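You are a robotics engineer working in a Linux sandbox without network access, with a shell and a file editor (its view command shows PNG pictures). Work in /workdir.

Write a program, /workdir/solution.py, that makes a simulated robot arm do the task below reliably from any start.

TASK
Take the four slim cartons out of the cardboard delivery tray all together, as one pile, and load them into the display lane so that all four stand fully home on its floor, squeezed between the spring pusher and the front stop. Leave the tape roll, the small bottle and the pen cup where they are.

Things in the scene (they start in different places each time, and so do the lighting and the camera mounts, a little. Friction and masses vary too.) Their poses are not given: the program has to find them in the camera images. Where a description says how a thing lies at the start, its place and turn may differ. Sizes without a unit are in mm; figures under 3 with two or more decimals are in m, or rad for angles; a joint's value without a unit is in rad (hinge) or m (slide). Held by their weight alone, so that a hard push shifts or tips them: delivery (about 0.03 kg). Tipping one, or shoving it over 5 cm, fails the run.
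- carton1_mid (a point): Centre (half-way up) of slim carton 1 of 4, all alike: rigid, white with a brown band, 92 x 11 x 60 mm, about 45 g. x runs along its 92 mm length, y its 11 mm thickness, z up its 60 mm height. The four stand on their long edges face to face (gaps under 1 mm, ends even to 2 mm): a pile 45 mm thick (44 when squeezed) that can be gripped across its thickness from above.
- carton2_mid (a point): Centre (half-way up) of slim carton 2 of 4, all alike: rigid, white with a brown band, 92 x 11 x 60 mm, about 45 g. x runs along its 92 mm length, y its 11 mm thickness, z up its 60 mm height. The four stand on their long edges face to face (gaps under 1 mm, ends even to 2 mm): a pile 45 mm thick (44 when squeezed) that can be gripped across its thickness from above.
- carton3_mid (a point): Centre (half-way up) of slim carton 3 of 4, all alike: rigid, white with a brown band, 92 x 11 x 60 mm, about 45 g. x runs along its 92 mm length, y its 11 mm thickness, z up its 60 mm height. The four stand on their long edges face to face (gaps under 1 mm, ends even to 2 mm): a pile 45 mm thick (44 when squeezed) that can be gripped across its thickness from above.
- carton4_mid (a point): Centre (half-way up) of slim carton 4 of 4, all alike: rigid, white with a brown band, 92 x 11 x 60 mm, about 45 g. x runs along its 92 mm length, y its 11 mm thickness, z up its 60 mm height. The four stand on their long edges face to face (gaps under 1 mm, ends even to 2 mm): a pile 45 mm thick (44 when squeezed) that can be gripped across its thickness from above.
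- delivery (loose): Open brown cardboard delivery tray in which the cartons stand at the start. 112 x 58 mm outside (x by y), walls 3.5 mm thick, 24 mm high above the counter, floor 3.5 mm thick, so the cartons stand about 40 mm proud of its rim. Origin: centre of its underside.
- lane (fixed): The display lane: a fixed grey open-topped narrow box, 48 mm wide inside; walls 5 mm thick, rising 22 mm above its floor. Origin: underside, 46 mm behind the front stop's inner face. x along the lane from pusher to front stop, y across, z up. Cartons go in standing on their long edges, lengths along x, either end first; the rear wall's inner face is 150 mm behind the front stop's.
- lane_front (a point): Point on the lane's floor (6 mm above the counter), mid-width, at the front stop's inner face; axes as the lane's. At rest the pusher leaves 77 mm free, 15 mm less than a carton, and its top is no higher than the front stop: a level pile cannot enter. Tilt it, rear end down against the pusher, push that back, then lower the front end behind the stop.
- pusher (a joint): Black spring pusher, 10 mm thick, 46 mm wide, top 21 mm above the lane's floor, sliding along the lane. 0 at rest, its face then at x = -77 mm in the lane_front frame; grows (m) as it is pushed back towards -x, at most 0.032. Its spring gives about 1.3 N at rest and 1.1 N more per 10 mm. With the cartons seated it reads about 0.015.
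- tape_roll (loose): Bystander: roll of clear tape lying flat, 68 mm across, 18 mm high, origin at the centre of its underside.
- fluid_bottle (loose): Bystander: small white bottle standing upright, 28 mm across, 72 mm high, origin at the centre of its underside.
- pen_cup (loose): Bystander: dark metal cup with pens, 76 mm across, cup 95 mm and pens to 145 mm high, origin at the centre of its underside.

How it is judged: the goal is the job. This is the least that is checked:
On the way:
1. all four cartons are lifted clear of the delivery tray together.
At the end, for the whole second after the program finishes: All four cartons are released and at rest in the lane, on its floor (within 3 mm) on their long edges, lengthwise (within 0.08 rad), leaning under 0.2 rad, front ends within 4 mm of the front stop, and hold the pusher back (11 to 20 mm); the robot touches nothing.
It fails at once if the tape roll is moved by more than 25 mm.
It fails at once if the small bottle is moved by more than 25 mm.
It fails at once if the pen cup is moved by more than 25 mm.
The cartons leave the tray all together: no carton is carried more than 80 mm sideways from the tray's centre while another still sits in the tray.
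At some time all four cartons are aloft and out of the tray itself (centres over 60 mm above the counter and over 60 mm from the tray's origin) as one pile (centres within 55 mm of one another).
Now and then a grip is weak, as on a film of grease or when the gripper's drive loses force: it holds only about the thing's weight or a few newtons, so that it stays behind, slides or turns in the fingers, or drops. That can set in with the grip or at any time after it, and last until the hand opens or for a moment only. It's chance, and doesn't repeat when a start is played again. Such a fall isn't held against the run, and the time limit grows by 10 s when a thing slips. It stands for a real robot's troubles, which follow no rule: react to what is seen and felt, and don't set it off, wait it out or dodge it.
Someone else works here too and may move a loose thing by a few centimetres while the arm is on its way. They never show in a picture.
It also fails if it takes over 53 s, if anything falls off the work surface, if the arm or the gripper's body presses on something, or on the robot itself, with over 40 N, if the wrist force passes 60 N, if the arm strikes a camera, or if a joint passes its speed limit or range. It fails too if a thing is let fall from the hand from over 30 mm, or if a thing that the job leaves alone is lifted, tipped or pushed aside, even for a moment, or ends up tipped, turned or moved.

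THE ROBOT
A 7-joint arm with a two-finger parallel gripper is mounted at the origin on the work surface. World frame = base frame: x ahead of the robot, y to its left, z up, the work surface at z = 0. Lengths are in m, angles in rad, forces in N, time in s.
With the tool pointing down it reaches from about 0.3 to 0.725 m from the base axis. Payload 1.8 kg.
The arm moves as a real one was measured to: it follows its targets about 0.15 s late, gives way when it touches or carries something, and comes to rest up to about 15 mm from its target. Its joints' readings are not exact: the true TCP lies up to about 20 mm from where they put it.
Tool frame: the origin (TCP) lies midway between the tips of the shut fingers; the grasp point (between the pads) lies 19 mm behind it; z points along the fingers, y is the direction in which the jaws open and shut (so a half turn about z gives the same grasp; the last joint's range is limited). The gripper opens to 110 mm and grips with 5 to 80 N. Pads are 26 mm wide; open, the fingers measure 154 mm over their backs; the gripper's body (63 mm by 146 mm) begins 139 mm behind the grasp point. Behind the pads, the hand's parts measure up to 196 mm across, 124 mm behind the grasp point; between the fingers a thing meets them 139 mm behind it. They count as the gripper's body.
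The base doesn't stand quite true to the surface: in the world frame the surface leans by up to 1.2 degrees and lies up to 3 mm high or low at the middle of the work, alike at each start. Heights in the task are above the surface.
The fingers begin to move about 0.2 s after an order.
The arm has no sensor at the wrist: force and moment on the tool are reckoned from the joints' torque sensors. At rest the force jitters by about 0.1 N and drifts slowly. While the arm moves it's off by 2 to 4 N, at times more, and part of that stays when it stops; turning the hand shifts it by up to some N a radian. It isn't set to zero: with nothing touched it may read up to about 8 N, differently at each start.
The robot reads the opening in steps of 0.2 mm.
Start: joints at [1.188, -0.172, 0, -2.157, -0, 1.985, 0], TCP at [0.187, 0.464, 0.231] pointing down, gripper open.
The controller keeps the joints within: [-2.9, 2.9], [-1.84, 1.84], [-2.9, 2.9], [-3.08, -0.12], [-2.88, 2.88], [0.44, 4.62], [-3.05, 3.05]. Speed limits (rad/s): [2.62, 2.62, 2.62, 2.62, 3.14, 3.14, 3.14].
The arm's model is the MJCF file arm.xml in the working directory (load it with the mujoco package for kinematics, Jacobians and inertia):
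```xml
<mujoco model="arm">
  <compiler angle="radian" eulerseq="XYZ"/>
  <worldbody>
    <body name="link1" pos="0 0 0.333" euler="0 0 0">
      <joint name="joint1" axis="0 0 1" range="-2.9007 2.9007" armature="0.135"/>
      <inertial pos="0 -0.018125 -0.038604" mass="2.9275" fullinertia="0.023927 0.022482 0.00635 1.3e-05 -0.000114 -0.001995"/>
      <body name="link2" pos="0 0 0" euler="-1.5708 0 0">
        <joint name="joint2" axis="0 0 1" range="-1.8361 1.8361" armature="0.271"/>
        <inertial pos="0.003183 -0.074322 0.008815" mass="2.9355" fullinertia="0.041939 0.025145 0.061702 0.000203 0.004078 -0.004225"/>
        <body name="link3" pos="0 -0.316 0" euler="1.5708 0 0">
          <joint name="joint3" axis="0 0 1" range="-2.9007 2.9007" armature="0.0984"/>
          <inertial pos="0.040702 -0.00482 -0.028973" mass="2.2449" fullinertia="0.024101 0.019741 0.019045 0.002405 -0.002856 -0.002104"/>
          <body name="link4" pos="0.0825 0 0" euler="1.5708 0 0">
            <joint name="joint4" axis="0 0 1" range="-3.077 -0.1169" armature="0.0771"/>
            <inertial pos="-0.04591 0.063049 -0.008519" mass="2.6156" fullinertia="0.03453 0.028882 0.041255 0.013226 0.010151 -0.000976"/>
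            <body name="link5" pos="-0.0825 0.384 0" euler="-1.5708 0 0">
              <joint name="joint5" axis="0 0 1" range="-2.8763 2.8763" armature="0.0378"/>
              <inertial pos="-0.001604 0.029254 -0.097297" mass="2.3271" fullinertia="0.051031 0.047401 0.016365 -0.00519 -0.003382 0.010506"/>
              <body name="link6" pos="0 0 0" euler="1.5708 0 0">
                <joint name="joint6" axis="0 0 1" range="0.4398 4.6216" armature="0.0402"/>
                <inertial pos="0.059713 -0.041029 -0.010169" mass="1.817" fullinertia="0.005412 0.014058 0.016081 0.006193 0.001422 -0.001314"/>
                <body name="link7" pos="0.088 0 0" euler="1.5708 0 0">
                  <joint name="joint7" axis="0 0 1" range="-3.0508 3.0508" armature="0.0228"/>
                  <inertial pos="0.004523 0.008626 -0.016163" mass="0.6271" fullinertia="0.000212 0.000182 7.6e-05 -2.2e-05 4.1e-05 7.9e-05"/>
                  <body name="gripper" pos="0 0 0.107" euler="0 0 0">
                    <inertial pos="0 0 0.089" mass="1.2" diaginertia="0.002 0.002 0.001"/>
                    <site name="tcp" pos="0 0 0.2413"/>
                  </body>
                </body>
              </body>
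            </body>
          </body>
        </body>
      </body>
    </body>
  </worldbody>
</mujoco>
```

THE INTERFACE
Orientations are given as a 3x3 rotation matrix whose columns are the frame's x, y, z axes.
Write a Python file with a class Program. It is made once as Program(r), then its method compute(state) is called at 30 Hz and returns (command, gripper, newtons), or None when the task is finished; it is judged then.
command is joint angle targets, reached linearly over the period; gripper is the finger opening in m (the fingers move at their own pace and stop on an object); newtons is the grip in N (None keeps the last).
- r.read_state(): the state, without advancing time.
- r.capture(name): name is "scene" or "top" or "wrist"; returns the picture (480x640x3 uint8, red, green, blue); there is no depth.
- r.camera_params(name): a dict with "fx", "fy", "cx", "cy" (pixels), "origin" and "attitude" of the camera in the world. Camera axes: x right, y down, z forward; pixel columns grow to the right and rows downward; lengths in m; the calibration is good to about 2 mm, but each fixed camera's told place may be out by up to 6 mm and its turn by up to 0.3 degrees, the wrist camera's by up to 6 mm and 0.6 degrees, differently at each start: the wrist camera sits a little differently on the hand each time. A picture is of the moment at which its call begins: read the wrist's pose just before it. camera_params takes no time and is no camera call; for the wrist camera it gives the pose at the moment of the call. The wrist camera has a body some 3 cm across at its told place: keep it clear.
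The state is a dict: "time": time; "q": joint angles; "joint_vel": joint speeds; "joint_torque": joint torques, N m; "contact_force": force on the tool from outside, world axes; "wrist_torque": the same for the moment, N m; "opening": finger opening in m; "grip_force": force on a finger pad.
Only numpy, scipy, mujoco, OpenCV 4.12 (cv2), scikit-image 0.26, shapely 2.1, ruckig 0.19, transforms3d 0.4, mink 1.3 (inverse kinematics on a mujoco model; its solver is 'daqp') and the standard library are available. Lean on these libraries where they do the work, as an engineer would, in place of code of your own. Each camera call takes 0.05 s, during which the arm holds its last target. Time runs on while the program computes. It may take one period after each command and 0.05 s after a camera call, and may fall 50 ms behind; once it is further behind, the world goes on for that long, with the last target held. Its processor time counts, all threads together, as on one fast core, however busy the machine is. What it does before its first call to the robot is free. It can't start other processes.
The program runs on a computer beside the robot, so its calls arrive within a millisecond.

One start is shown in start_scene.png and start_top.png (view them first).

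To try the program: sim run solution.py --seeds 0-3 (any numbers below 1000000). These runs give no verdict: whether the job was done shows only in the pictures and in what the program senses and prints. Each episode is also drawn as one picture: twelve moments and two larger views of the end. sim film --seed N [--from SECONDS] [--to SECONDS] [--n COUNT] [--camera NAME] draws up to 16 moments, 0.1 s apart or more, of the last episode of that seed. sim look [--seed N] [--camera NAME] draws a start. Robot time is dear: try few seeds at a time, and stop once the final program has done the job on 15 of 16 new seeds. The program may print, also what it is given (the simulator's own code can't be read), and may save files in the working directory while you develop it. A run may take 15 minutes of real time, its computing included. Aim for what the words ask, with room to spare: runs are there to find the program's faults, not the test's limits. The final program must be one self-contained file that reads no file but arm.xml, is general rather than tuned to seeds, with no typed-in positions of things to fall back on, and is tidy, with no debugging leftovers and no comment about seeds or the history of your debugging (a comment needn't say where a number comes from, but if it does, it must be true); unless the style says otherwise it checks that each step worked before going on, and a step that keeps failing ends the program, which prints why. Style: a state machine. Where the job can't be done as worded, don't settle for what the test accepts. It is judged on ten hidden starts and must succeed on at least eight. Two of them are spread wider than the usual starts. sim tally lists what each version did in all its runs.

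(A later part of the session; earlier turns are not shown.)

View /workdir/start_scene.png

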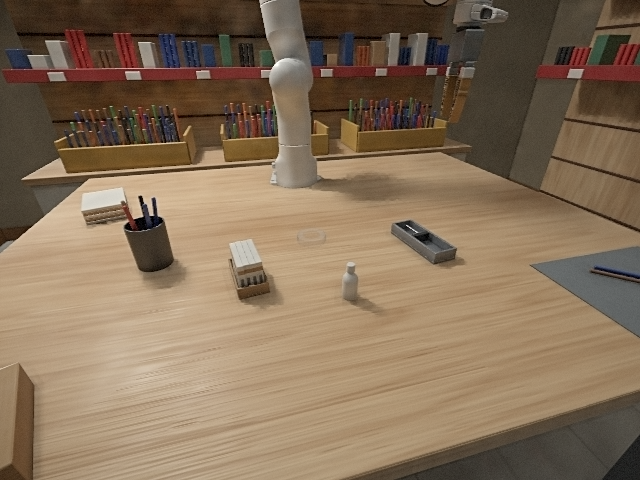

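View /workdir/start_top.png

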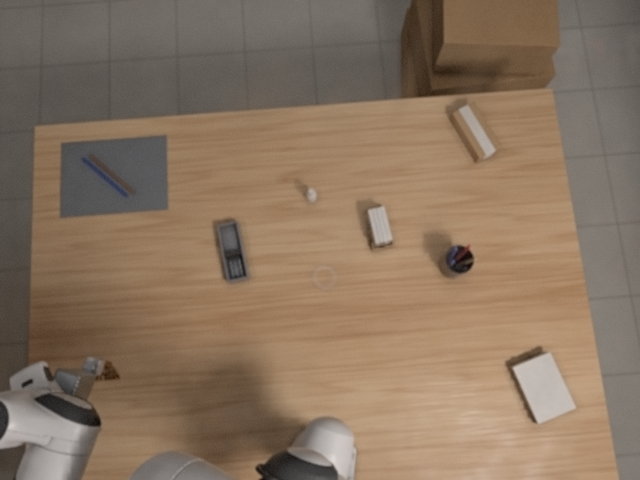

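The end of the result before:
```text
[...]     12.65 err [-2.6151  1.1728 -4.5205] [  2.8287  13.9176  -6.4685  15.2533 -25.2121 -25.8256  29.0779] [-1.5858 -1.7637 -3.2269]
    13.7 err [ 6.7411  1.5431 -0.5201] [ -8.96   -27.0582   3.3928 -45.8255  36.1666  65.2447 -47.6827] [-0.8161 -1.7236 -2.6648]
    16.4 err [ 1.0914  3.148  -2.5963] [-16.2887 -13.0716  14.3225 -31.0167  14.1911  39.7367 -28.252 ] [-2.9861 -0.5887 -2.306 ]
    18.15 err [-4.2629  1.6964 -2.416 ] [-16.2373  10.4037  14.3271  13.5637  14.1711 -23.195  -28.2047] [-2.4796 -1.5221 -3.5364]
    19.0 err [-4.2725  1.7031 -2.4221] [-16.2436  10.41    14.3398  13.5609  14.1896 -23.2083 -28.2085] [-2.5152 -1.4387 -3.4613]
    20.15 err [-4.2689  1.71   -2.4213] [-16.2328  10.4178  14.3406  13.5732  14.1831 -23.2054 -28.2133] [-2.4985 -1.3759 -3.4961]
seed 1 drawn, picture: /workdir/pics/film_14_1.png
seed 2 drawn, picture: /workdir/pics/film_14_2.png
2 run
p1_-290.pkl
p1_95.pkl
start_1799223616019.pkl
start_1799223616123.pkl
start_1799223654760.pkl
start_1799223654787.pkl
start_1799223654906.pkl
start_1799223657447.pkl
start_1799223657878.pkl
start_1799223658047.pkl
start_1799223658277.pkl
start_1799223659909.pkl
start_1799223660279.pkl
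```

```bash
cd /workdir; cat > t2.py <<'E'
import pickle,cv2,numpy as np
o=[]
for f in ['d/p1_95.pkl','d/p1_-290.pkl']:
    L,P=pickle.load(open(f,'rb'))
    o+=[P[i][1][...,::-1] for i in [1,2,12,13,14,16]]
cv2.imwrite('m.png',np.vstack([np.hstack(o[i:i+3]) for i in range(0,12,3)]))
cv2.imwrite('m2.png',np.hstack([cv2.resize(o[i][60:400,170:420],None,fx=3,fy=3,interpolation=cv2.INTER_CUBIC) for i in (1,4)]))
E
python t2.py; python -c "import matplotlib"
```

View /workdir/m.png

View /workdir/m2.png

```text
Traceback (most recent call last):
  File "<string>", line 1, in <module>
    import matplotlib
ModuleNotFoundError: No module named 'matplotlib'
```

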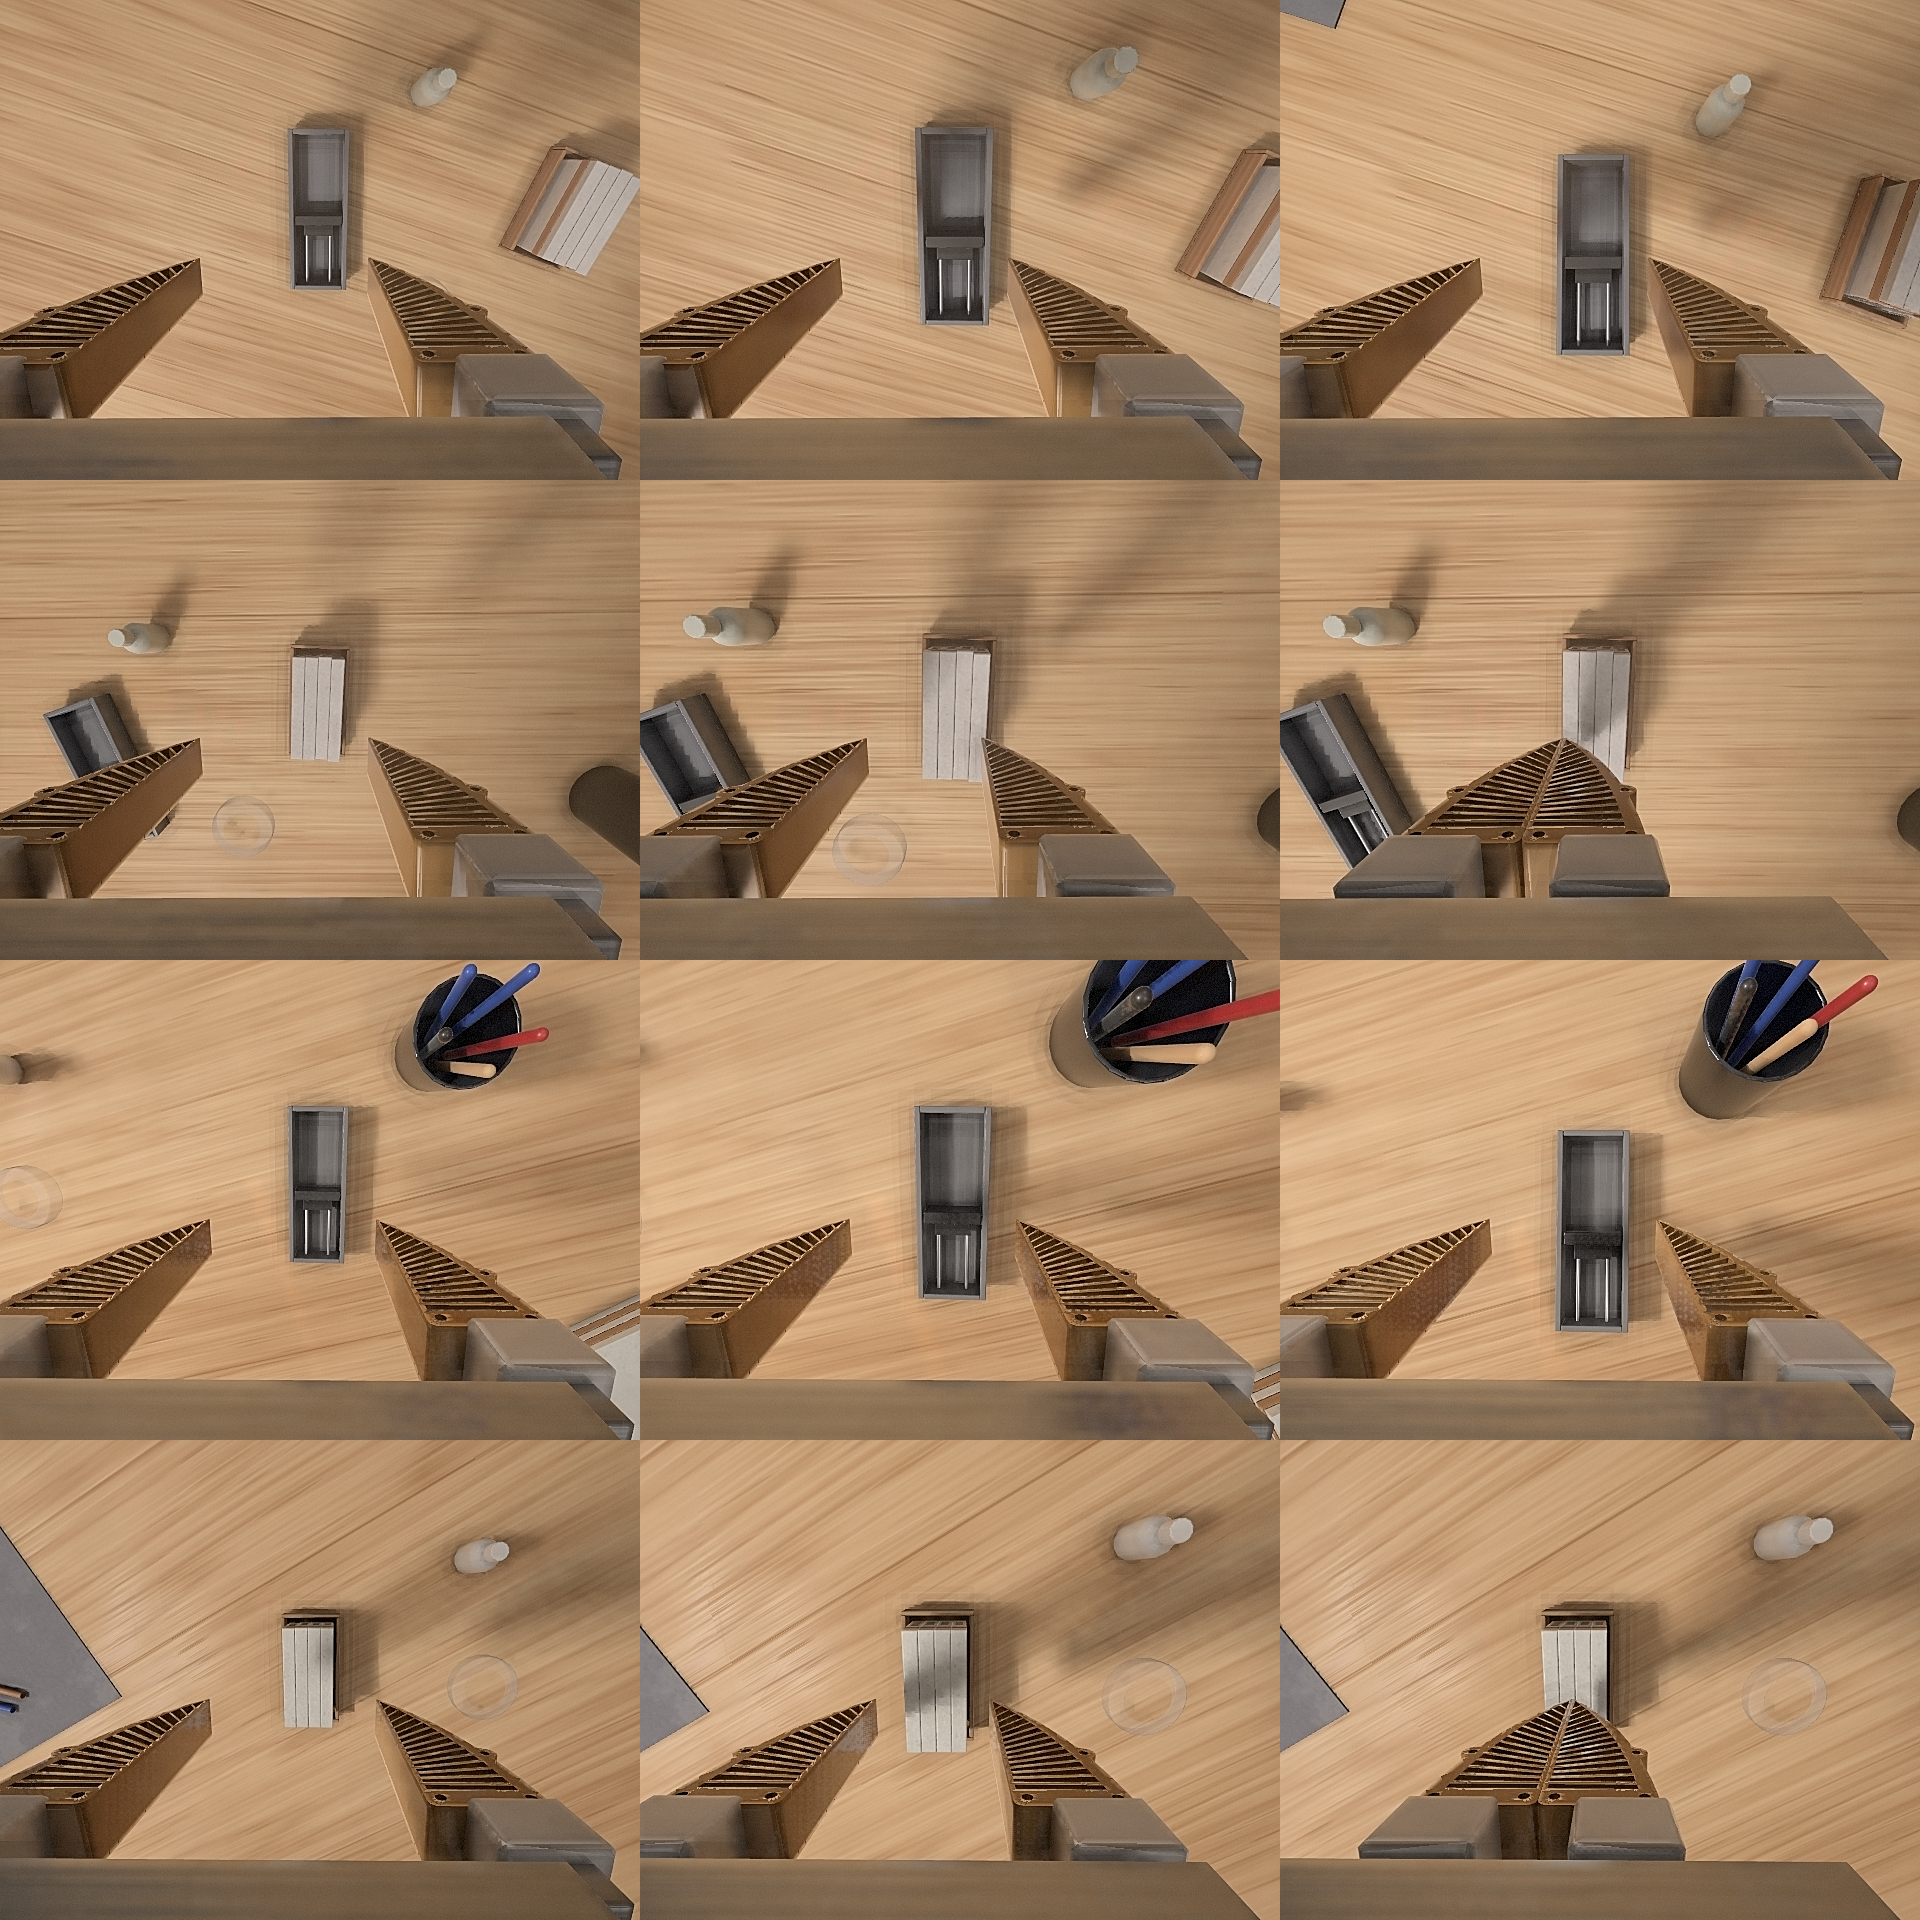

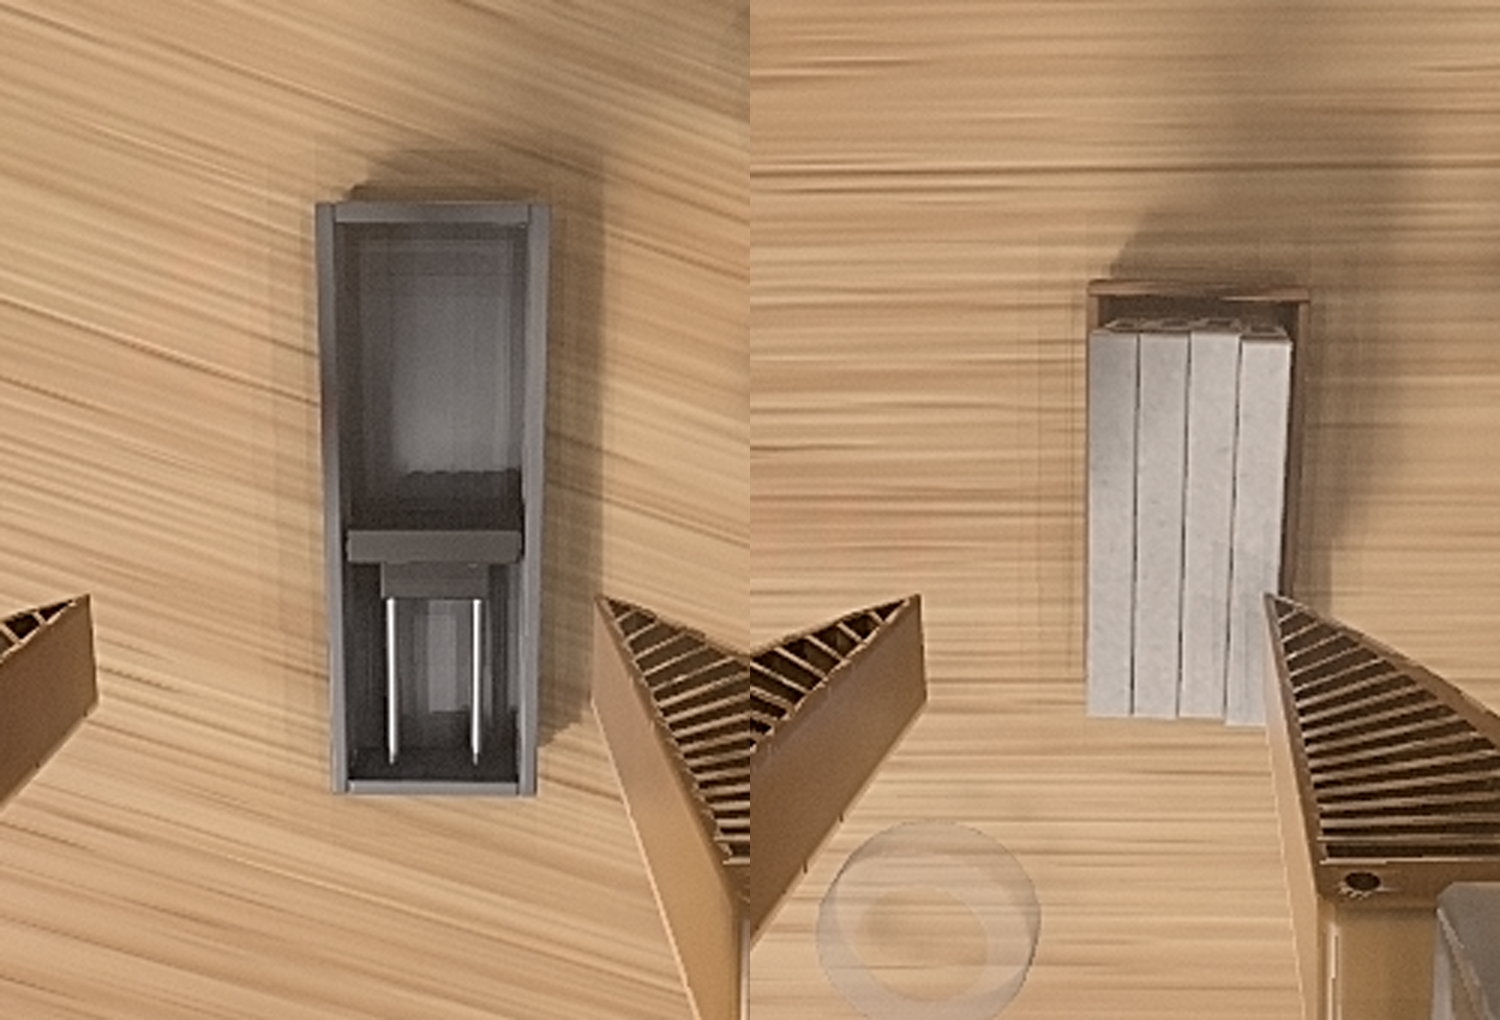

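```bash
cd /workdir; cat > t3.py <<'E'
import pickle,numpy as np,mujoco
from scipy.optimize import least_squares
np.set_printoptions(precision=3,suppress=True,linewidth=170)
m=mujoco.MjModel.from_xml_path('arm.xml');d=mujoco.MjData(m)
rows=[]
for f in ['d/p1_95.pkl','d/p1_-290.pkl']:
    L,P=pickle.load(open(f,'rb'))
    t=np.array([l[0]['time'] for l in L]);q=np.array([l[0]['q'] for l in L]);v=np.array([l[0]['joint_vel'] for l in L]);c=np.array([l[1] for l in L])
    a=np.gradient(v,t,axis=0)
    Js=[];ID=[]
    for i in range(len(t)):
        d.qpos[:]=q[i];d.qvel[:]=0;mujoco.mj_forward(m,d);g=d.qfrc_bias.copy();d.qvel[:]=v[i];mujoco.mj_forward(m,d)
        J=np.zeros((6,7));mujoco.mj_jacSite(m,d,J[:3],J[3:],0);M=np.zeros(7);mujoco.mj_mulM(m,d,M,a[i]);Js.append(J);ID.append(M+d.qfrc_bias-g)
    rows.append((t,q,v,c,np.array(Js),np.array(ID)))
    if f=='d/p1_95.pkl':
      for i in list(range(0,130,4)): print(round(t[i],2),(c[i-1]-q[i])*1e3,v[i])
      print([ (round(l[0]['time'],2),round(l[0]['opening'],4)) for l in L[-75:-10:2]])
def res(x,ret=False):
    Kq,Dq,Kx,Dx,F=x[:7],x[7:14],np.repeat(x[14:16],3),np.repeat(x[16:18],3),x[18:25];dl=x[25];off=x[26]
    out=[]
    for t,q,v,c,J,ID in rows:
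        cc=np.array([np.interp(t-dl,t+1/30,c[:,j]) for j in range(7)]).T; e=cc-q
        J=J.copy()
        tau=Kq*e-Dq*v+np.einsum('nij,ni->nj',J,Kx*np.einsum('nij,nj->ni',J,e)-Dx*np.einsum('nij,nj->ni',J,v))
        r=(tau-ID-F*np.sign(v))*(abs(v)>.01); out.append(r)
    r=np.vstack(out)
    return r if ret else np.r_[r.ravel(),(x[:7]-x0[:7])*.1]
x0=np.r_[40,30,50,25,35,25,10,4,6,5,5,3,2,1,750,15,37,2,np.ones(7)*.5,0.0,0]
print(res(x0,1).std(0))
s=least_squares(res,x0,loss='soft_l1',f_scale=.1);x=s.x;print(x[:7],x[7:14],x[14:18],x[18:25],x[25],res(x,1).std(0),sep='\n')
E
python t3.py
```

```text
0.0 [-1396.232   520.343     0.      310.943    -0.012   211.178  -208.222] [-0.001  0.     0.001  0.     0.     0.     0.   ]
0.23 [-1.415  0.257  0.012  0.076  0.012  0.225 -0.223] [-0.     0.002 -0.    -0.001 -0.    -0.003  0.   ]
0.37 [-10.418   1.493  -0.005   0.616  -0.008   1.619  -1.528] [-0.001  0.007  0.001 -0.     0.     0.     0.   ]
0.5 [-28.091   4.929  -0.      1.939   0.012   4.989  -4.725] [-0.079  0.012 -0.002 -0.    -0.001  0.     0.   ]
0.63 [-46.139  10.382   0.309   4.189  -0.001  10.799 -10.219] [-0.209  0.028 -0.008  0.    -0.    -0.     0.001]
0.77 [-64.492  16.838   2.42    7.425   0.006  19.152 -17.495] [-0.323  0.049 -0.023  0.    -0.     0.001 -0.031]
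0.9 [-82.741  23.242   5.624  11.625  -0.004  24.504 -19.419] [-0.444  0.079 -0.027  0.     0.     0.081 -0.09 ]
1.03 [-98.626  28.55    9.004  16.615  -0.004  23.776 -17.865] [-0.559  0.106 -0.027  0.001  0.001  0.118 -0.12 ]
1.17 [-110.678   32.716   12.121   21.415   -0.008   21.951  -15.133] [-0.652  0.132 -0.025  0.019  0.     0.121 -0.133]
1.3 [-118.095   34.763   14.758   23.022   -0.014   21.687  -12.201] [-0.718  0.155 -0.021  0.044  0.     0.117 -0.138]
1.43 [-120.577   34.788   17.011   22.662    0.      21.846   -9.312] [-0.753  0.168 -0.018  0.05   0.002  0.118 -0.136]
1.57 [-117.905   33.292   18.839   21.867   -0.015   21.497   -6.705] [-0.752  0.169 -0.015  0.051  0.001  0.115 -0.128]
1.7 [-110.24    30.915   19.997   20.96    -0.009   20.59    -4.626] [-0.717  0.159 -0.011  0.047  0.001  0.108 -0.112]
1.83 [-98.201  27.989  20.441  19.924  -0.016  19.277  -3.301] [-0.649  0.14  -0.006  0.04   0.     0.097 -0.089]
1.97 [-82.942  24.682  20.471  18.861  -0.006  17.525  -2.812] [-0.553  0.119 -0.005  0.034  0.     0.083 -0.067]
2.1 [-66.141  21.083  20.469  17.756  -0.017  15.451  -3.096] [-0.436  0.095 -0.003  0.027  0.001  0.064 -0.042]
2.23 [-49.392  17.36   20.469  16.573   0.002  13.269  -4.239] [-0.31   0.069 -0.002  0.021  0.001  0.045 -0.016]
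2.37 [-34.462  13.874  20.463  15.344  -0.016  11.268  -6.139] [-0.186  0.042 -0.     0.015  0.001  0.027  0.   ]
2.5 [-22.987  11.13   19.952  14.197  -0.013   9.793  -7.107] [-0.089  0.02   0.011  0.008  0.001  0.011  0.   ]
2.63 [-16.479   9.772  17.906  13.446  -0.      9.218  -7.174] [-0.021  0.003  0.017  0.003 -0.001  0.001 -0.   ]
2.77 [-15.793   9.722  15.851  13.17   -0.008   9.208  -7.181] [ 0.    -0.     0.016  0.003 -0.    -0.001 -0.   ]
2.9 [-15.797   9.726  14.717  13.079  -0.006   9.204  -7.182] [ 0.    -0.     0.001 -0.    -0.001 -0.001  0.   ]
3.03 [-15.561   9.722  14.728  13.077   0.004   9.216  -7.182] [-0.003 -0.    -0.    -0.001 -0.    -0.     0.   ]
3.17 [-15.414   9.716  14.743  13.086  -0.009   9.219  -7.188] [-0.     0.     0.001  0.    -0.    -0.    -0.   ]
3.3 [-15.405   9.726  14.733  13.072  -0.02    9.225  -7.181] [-0.     0.    -0.     0.     0.001  0.    -0.   ]
3.48 [-15.415  11.499  14.733  11.629  -0.018  12.456  -7.185] [-0. -0.  0.  0.  0.  0.  0.]
3.62 [-15.43   20.085  14.724   3.831   0.005  29.094  -7.185] [ 0.     0.024  0.001  0.     0.     0.021 -0.   ]
3.75 [-15.418  29.429  14.727 -10.985  -0.028  54.557  -7.188] [-0.001  0.118  0.    -0.001  0.     0.101 -0.   ]
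3.88 [-15.411  30.428  14.735 -24.152  -0.017  71.611  -7.186] [-0.     0.199 -0.    -0.088  0.     0.259  0.001]
4.02 [-15.4    22.745  14.732 -25.671  -0.022  69.548  -7.17 ] [ 0.     0.223  0.    -0.132  0.     0.325  0.001]
4.15 [-15.394   9.456  14.73  -21.006  -0.004  54.314  -7.188] [ 0.     0.178 -0.    -0.103  0.001  0.27   0.001]
4.28 [-15.387  -3.519  14.725 -14.914  -0.008  35.517  -7.176] [ 0.     0.09   0.    -0.05   0.     0.146 -0.001]
4.42 [-15.4    -9.147  14.741 -11.588  -0.01   25.113  -7.187] [-0.     0.003  0.001 -0.006 -0.     0.025  0.   ]
[(17.55, 0.0751), (17.62, 0.0751), (17.68, 0.0751), (17.75, 0.0751), (17.82, 0.0751), (17.88, 0.0751), (17.95, 0.0751), (18.02, 0.0751), (18.08, 0.0751), (18.15, 0.0751), (18.27, 0.0751), (18.33, 0.0751), (18.4, 0.0751), (18.47, 0.0607), (18.53, 0.0481), (18.6, 0.045), (18.67, 0.0442), (18.73, 0.044), (18.8, 0.044), (18.87, 0.044), (18.93, 0.044), (19.0, 0.044), (19.12, 0.044), (19.18, 0.044), (19.25, 0.044), (19.32, 0.0297), (19.38, 0.0089), (19.45, 0.0021), (19.52, 0.0006), (19.58, 0.0004), (19.65, 0.0004), (19.72, 0.0004), (19.78, 0.0004)]
[5.091 1.046 3.649 1.203 0.666 1.137 0.247]
[16.936 24.34  50.129  8.364  2.723  3.675  1.709]
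[  6.124   6.543 -12.8     1.947   0.343   0.813   0.345]
[96.79  -3.515 17.967 -0.812]
[0.411 0.341 0.47  0.443 0.218 0.162 0.03 ]
-0.13635963445833427
[0.194 0.318 0.105 0.285 0.062 0.103 0.048]
```

```bash
cd /workdir; cat >> t3.py <<'E'
print('----')
def res2(x,ret=False):
    y=x.copy(); r=res(y,True)/np.abs(y[18:25])
    return r if ret else np.r_[r.ravel(),np.log(np.abs(x[:7]/x0[:7]))*.5]
x1=x0.copy();x1[18:25]=[1,1,1,1,.5,.5,.3]
s=least_squares(res2,x1,loss='soft_l1',f_scale=.1);x=s.x;print(x[:7],x[7:14],x[14:18],x[18:25],x[25],res2(x,1).std(0),sep='\n')
for t,q,v,c,J,ID in rows:
  for T in [3.2,5,8.2,10.8,12.6,16.3,18.1]:
    i=np.searchsorted(t,T);e=c[i]-q[i]
    print(T,x0[:7]*e+J[i].T@(np.repeat([400,15],3)*(J[i]@e)),x0[:7]*e+J[i].T@(np.repeat([750,15],3)*(J[i]@e)),x[:7]*e+J[i].T@(np.repeat(x[14:16],3)*(J[i]@e)))
E
sed -i 's/^    if f==.*/    if 0:/' t3.py; python t3.py
```

```text
[5.091 1.046 3.649 1.203 0.666 1.137 0.247]
[16.936 24.34  50.129  8.364  2.723  3.675  1.709]
[  6.124   6.543 -12.8     1.947   0.343   0.813   0.345]
[96.79  -3.515 17.967 -0.812]
[0.411 0.341 0.47  0.443 0.218 0.162 0.03 ]
-0.13635963445833427
[0.194 0.318 0.105 0.285 0.062 0.103 0.048]
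----
[ 273.507  -22.206   60.93  -244.544  216.553   56.591   25.221]
[ 21.261  25.386 -58.298 -20.016  17.41    4.171   1.881]
[712.811  25.677  13.23    3.745]
[ 2.522 -4.796  3.217 -7.771  5.015  3.035  1.127]
0.08558725573459844
[0.169 0.318 0.121 0.278 0.036 0.046 0.055]
3.2 [-0.586 -0.753  0.766  2.308 -0.078  1.569 -0.17 ] [-0.645 -1.501  0.706  3.877 -0.105  2.576 -0.17 ] [-4.169 -2.063  0.943  0.319 -0.139  2.894 -0.349]
5 [-0.493 -1.399  0.863  1.199 -0.027  1.478 -0.167] [-0.469 -2.117  0.886  2.235 -0.019  2.009 -0.167] [-3.997 -1.78   1.115  5.448 -0.047  2.885 -0.345]
8.2 [-0.019 -1.39   0.476  0.94   0.108  1.382  0.071] [ 0.157 -2.04   0.661  1.817  0.173  1.81   0.071] [-0.968 -1.59   0.683  5.894  0.188  2.724  0.15 ]
10.8 [-0.119 -1.374  0.442  1.328 -0.143  1.495 -0.345] [-0.165 -2.12   0.392  2.436 -0.16   2.075 -0.345] [-1.582 -1.858  0.606  5.041 -0.248  2.902 -0.707]
12.6 [ 0.025 -1.996  0.533  1.403  0.837  1.594 -0.437] [ 0.118 -3.079  0.625  2.648  0.854  2.136 -0.437] [-1.051 -2.534  0.774  6.901  5.38   3.119 -1.   ]
16.3 [-0.418  0.228  0.319  0.572 -0.639 -1.497 -0.297] [-0.694 -0.208  0.033  0.678 -0.75  -1.642 -0.297] [-2.361 -0.615  0.295 -7.971 -2.579 -3.125 -0.577]
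18.1 [-0.361 -1.533  0.362  1.07  -0.602  1.44  -0.301] [-0.589 -2.342  0.115  2.053 -0.685  1.938 -0.301] [-2.26  -1.916  0.371  5.914 -2.514  2.823 -0.583]
3.2 [-0.487 -0.658  0.854  0.933  0.078  1.614 -0.026] [-0.412 -0.878  0.928  1.707  0.114  2.198 -0.026] [-3.835 -0.876  1.095  4.504  0.319  3.17  -0.054]
5 [-0.424 -1.413  0.923  1.251  0.11   1.501 -0.024] [-0.292 -2.126  1.057  2.321  0.159  2.045 -0.024] [-3.719 -1.775  1.218  5.488  0.376  2.926 -0.051]
8.2 [ 0.116 -1.404  0.597  0.726  0.278  1.299  0.216] [ 0.447 -1.98   0.937  1.469  0.403  1.633  0.216] [-0.52  -1.393  0.89   6.329  0.668  2.583  0.449]
10.8 [-0.036 -1.358  0.542  1.506  0.01   1.528 -0.203] [ 0.047 -2.127  0.628  2.719  0.041  2.165 -0.203] [-1.338 -1.928  0.774  4.672  0.202  2.945 -0.416]
12.6 [ 0.156 -2.032  0.578  1.52   0.852  1.632 -0.431] [ 0.291 -3.097  0.703  2.836  0.89   2.177 -0.431] [-0.3   -2.54   0.84   7.093  5.411  3.194 -0.974]
16.3 [-0.281  0.226 -1.72   0.574 -0.824 -1.475  0.559] [-0.856 -0.21  -2.314  0.69  -1.056 -1.609  0.559] [ 2.81  -0.611 -2.639 -7.921 -3.652 -3.084  1.185]
18.1 [-0.341 -1.542 -1.823  1.109 -0.819  1.471  0.543] [-0.979 -2.358 -2.501  2.119 -1.052  1.989  0.543] [ 2.693 -1.939 -2.822  5.876 -3.646  2.88   1.158]
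```

```bash
cd /workdir; python - <<'E'
src=open('t3.py').read().split('def res(')[0]; exec(src)
def res(x,ret=False):
    Kq,Dq,Kx,Dx,F=x[:7],x[7:14],np.repeat(x[14:16],3),np.repeat(x[16:18],3),x[18:25];dl=x[25];b=x[26:33]
    out=[]
    for t,q,v,c,J,ID in rows:
        tt=np.c_[t,t+1/30-1e-4].ravel(); c2=np.stack([np.vstack([c[:1],c[:-1]]),c],1).reshape(-1,7)
        cc=np.array([np.interp(t-dl,tt,c2[:,j]) for j in range(7)]).T; e=cc-q
        tau=Kq*e-Dq*v+np.einsum('nij,ni->nj',J,Kx*np.einsum('nij,nj->ni',J,e)-Dx*np.einsum('nij,nj->ni',J,v))
        r=(tau-ID-F*np.sign(v)-b)*(abs(v)>.01); out.append(r)
    r=np.vstack(out)
    return r if ret else np.r_[r.ravel(),(x[:7]/x0[:7]-1)*30]
x0=np.r_[40,30,50,25,35,25,10,4,6,5,5,3,2,1,400,15,37,2,np.ones(7)*.5,0.0,np.zeros(7)]
s=least_squares(res,x0,loss='linear');x=s.x;print(x[:7],x[7:14],x[14:18],x[18:25],x[25],x[26:],res(x,1).std(0),sep='\n')
def r2(y,ret=False): return res(np.r_[x0[:7],y[:7],400,15,y[7:]],ret)
s=least_squares(r2,np.r_[x0[7:14],x0[16:]]);print(s.x,r2(s.x,1).std(0))
E
```

```text
[40.13  30.917 49.856 24.654 34.831 24.521  9.982]
[ 7.614  4.672 -5.957  3.367  4.584  3.409  1.245]
[343.615  -4.361  31.211  -0.008]
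[0.516 1.044 0.772 0.686 1.08  0.991 0.262]
0.010437349952342032
[-0.032 -0.962 -0.132  0.888  0.034  0.113 -0.007]
[0.201 0.183 0.098 0.217 0.096 0.128 0.054]
[ 7.659  5.338 -0.142  2.404  3.735  3.273  1.293 27.385  2.937  0.292  1.231  0.931  0.413  1.158  1.467  0.572  0.028 -0.149 -1.264 -0.325  1.039  0.029  0.108  0.002] [0.223 0.231 0.142 0.289 0.128 0.122 0.054]
```

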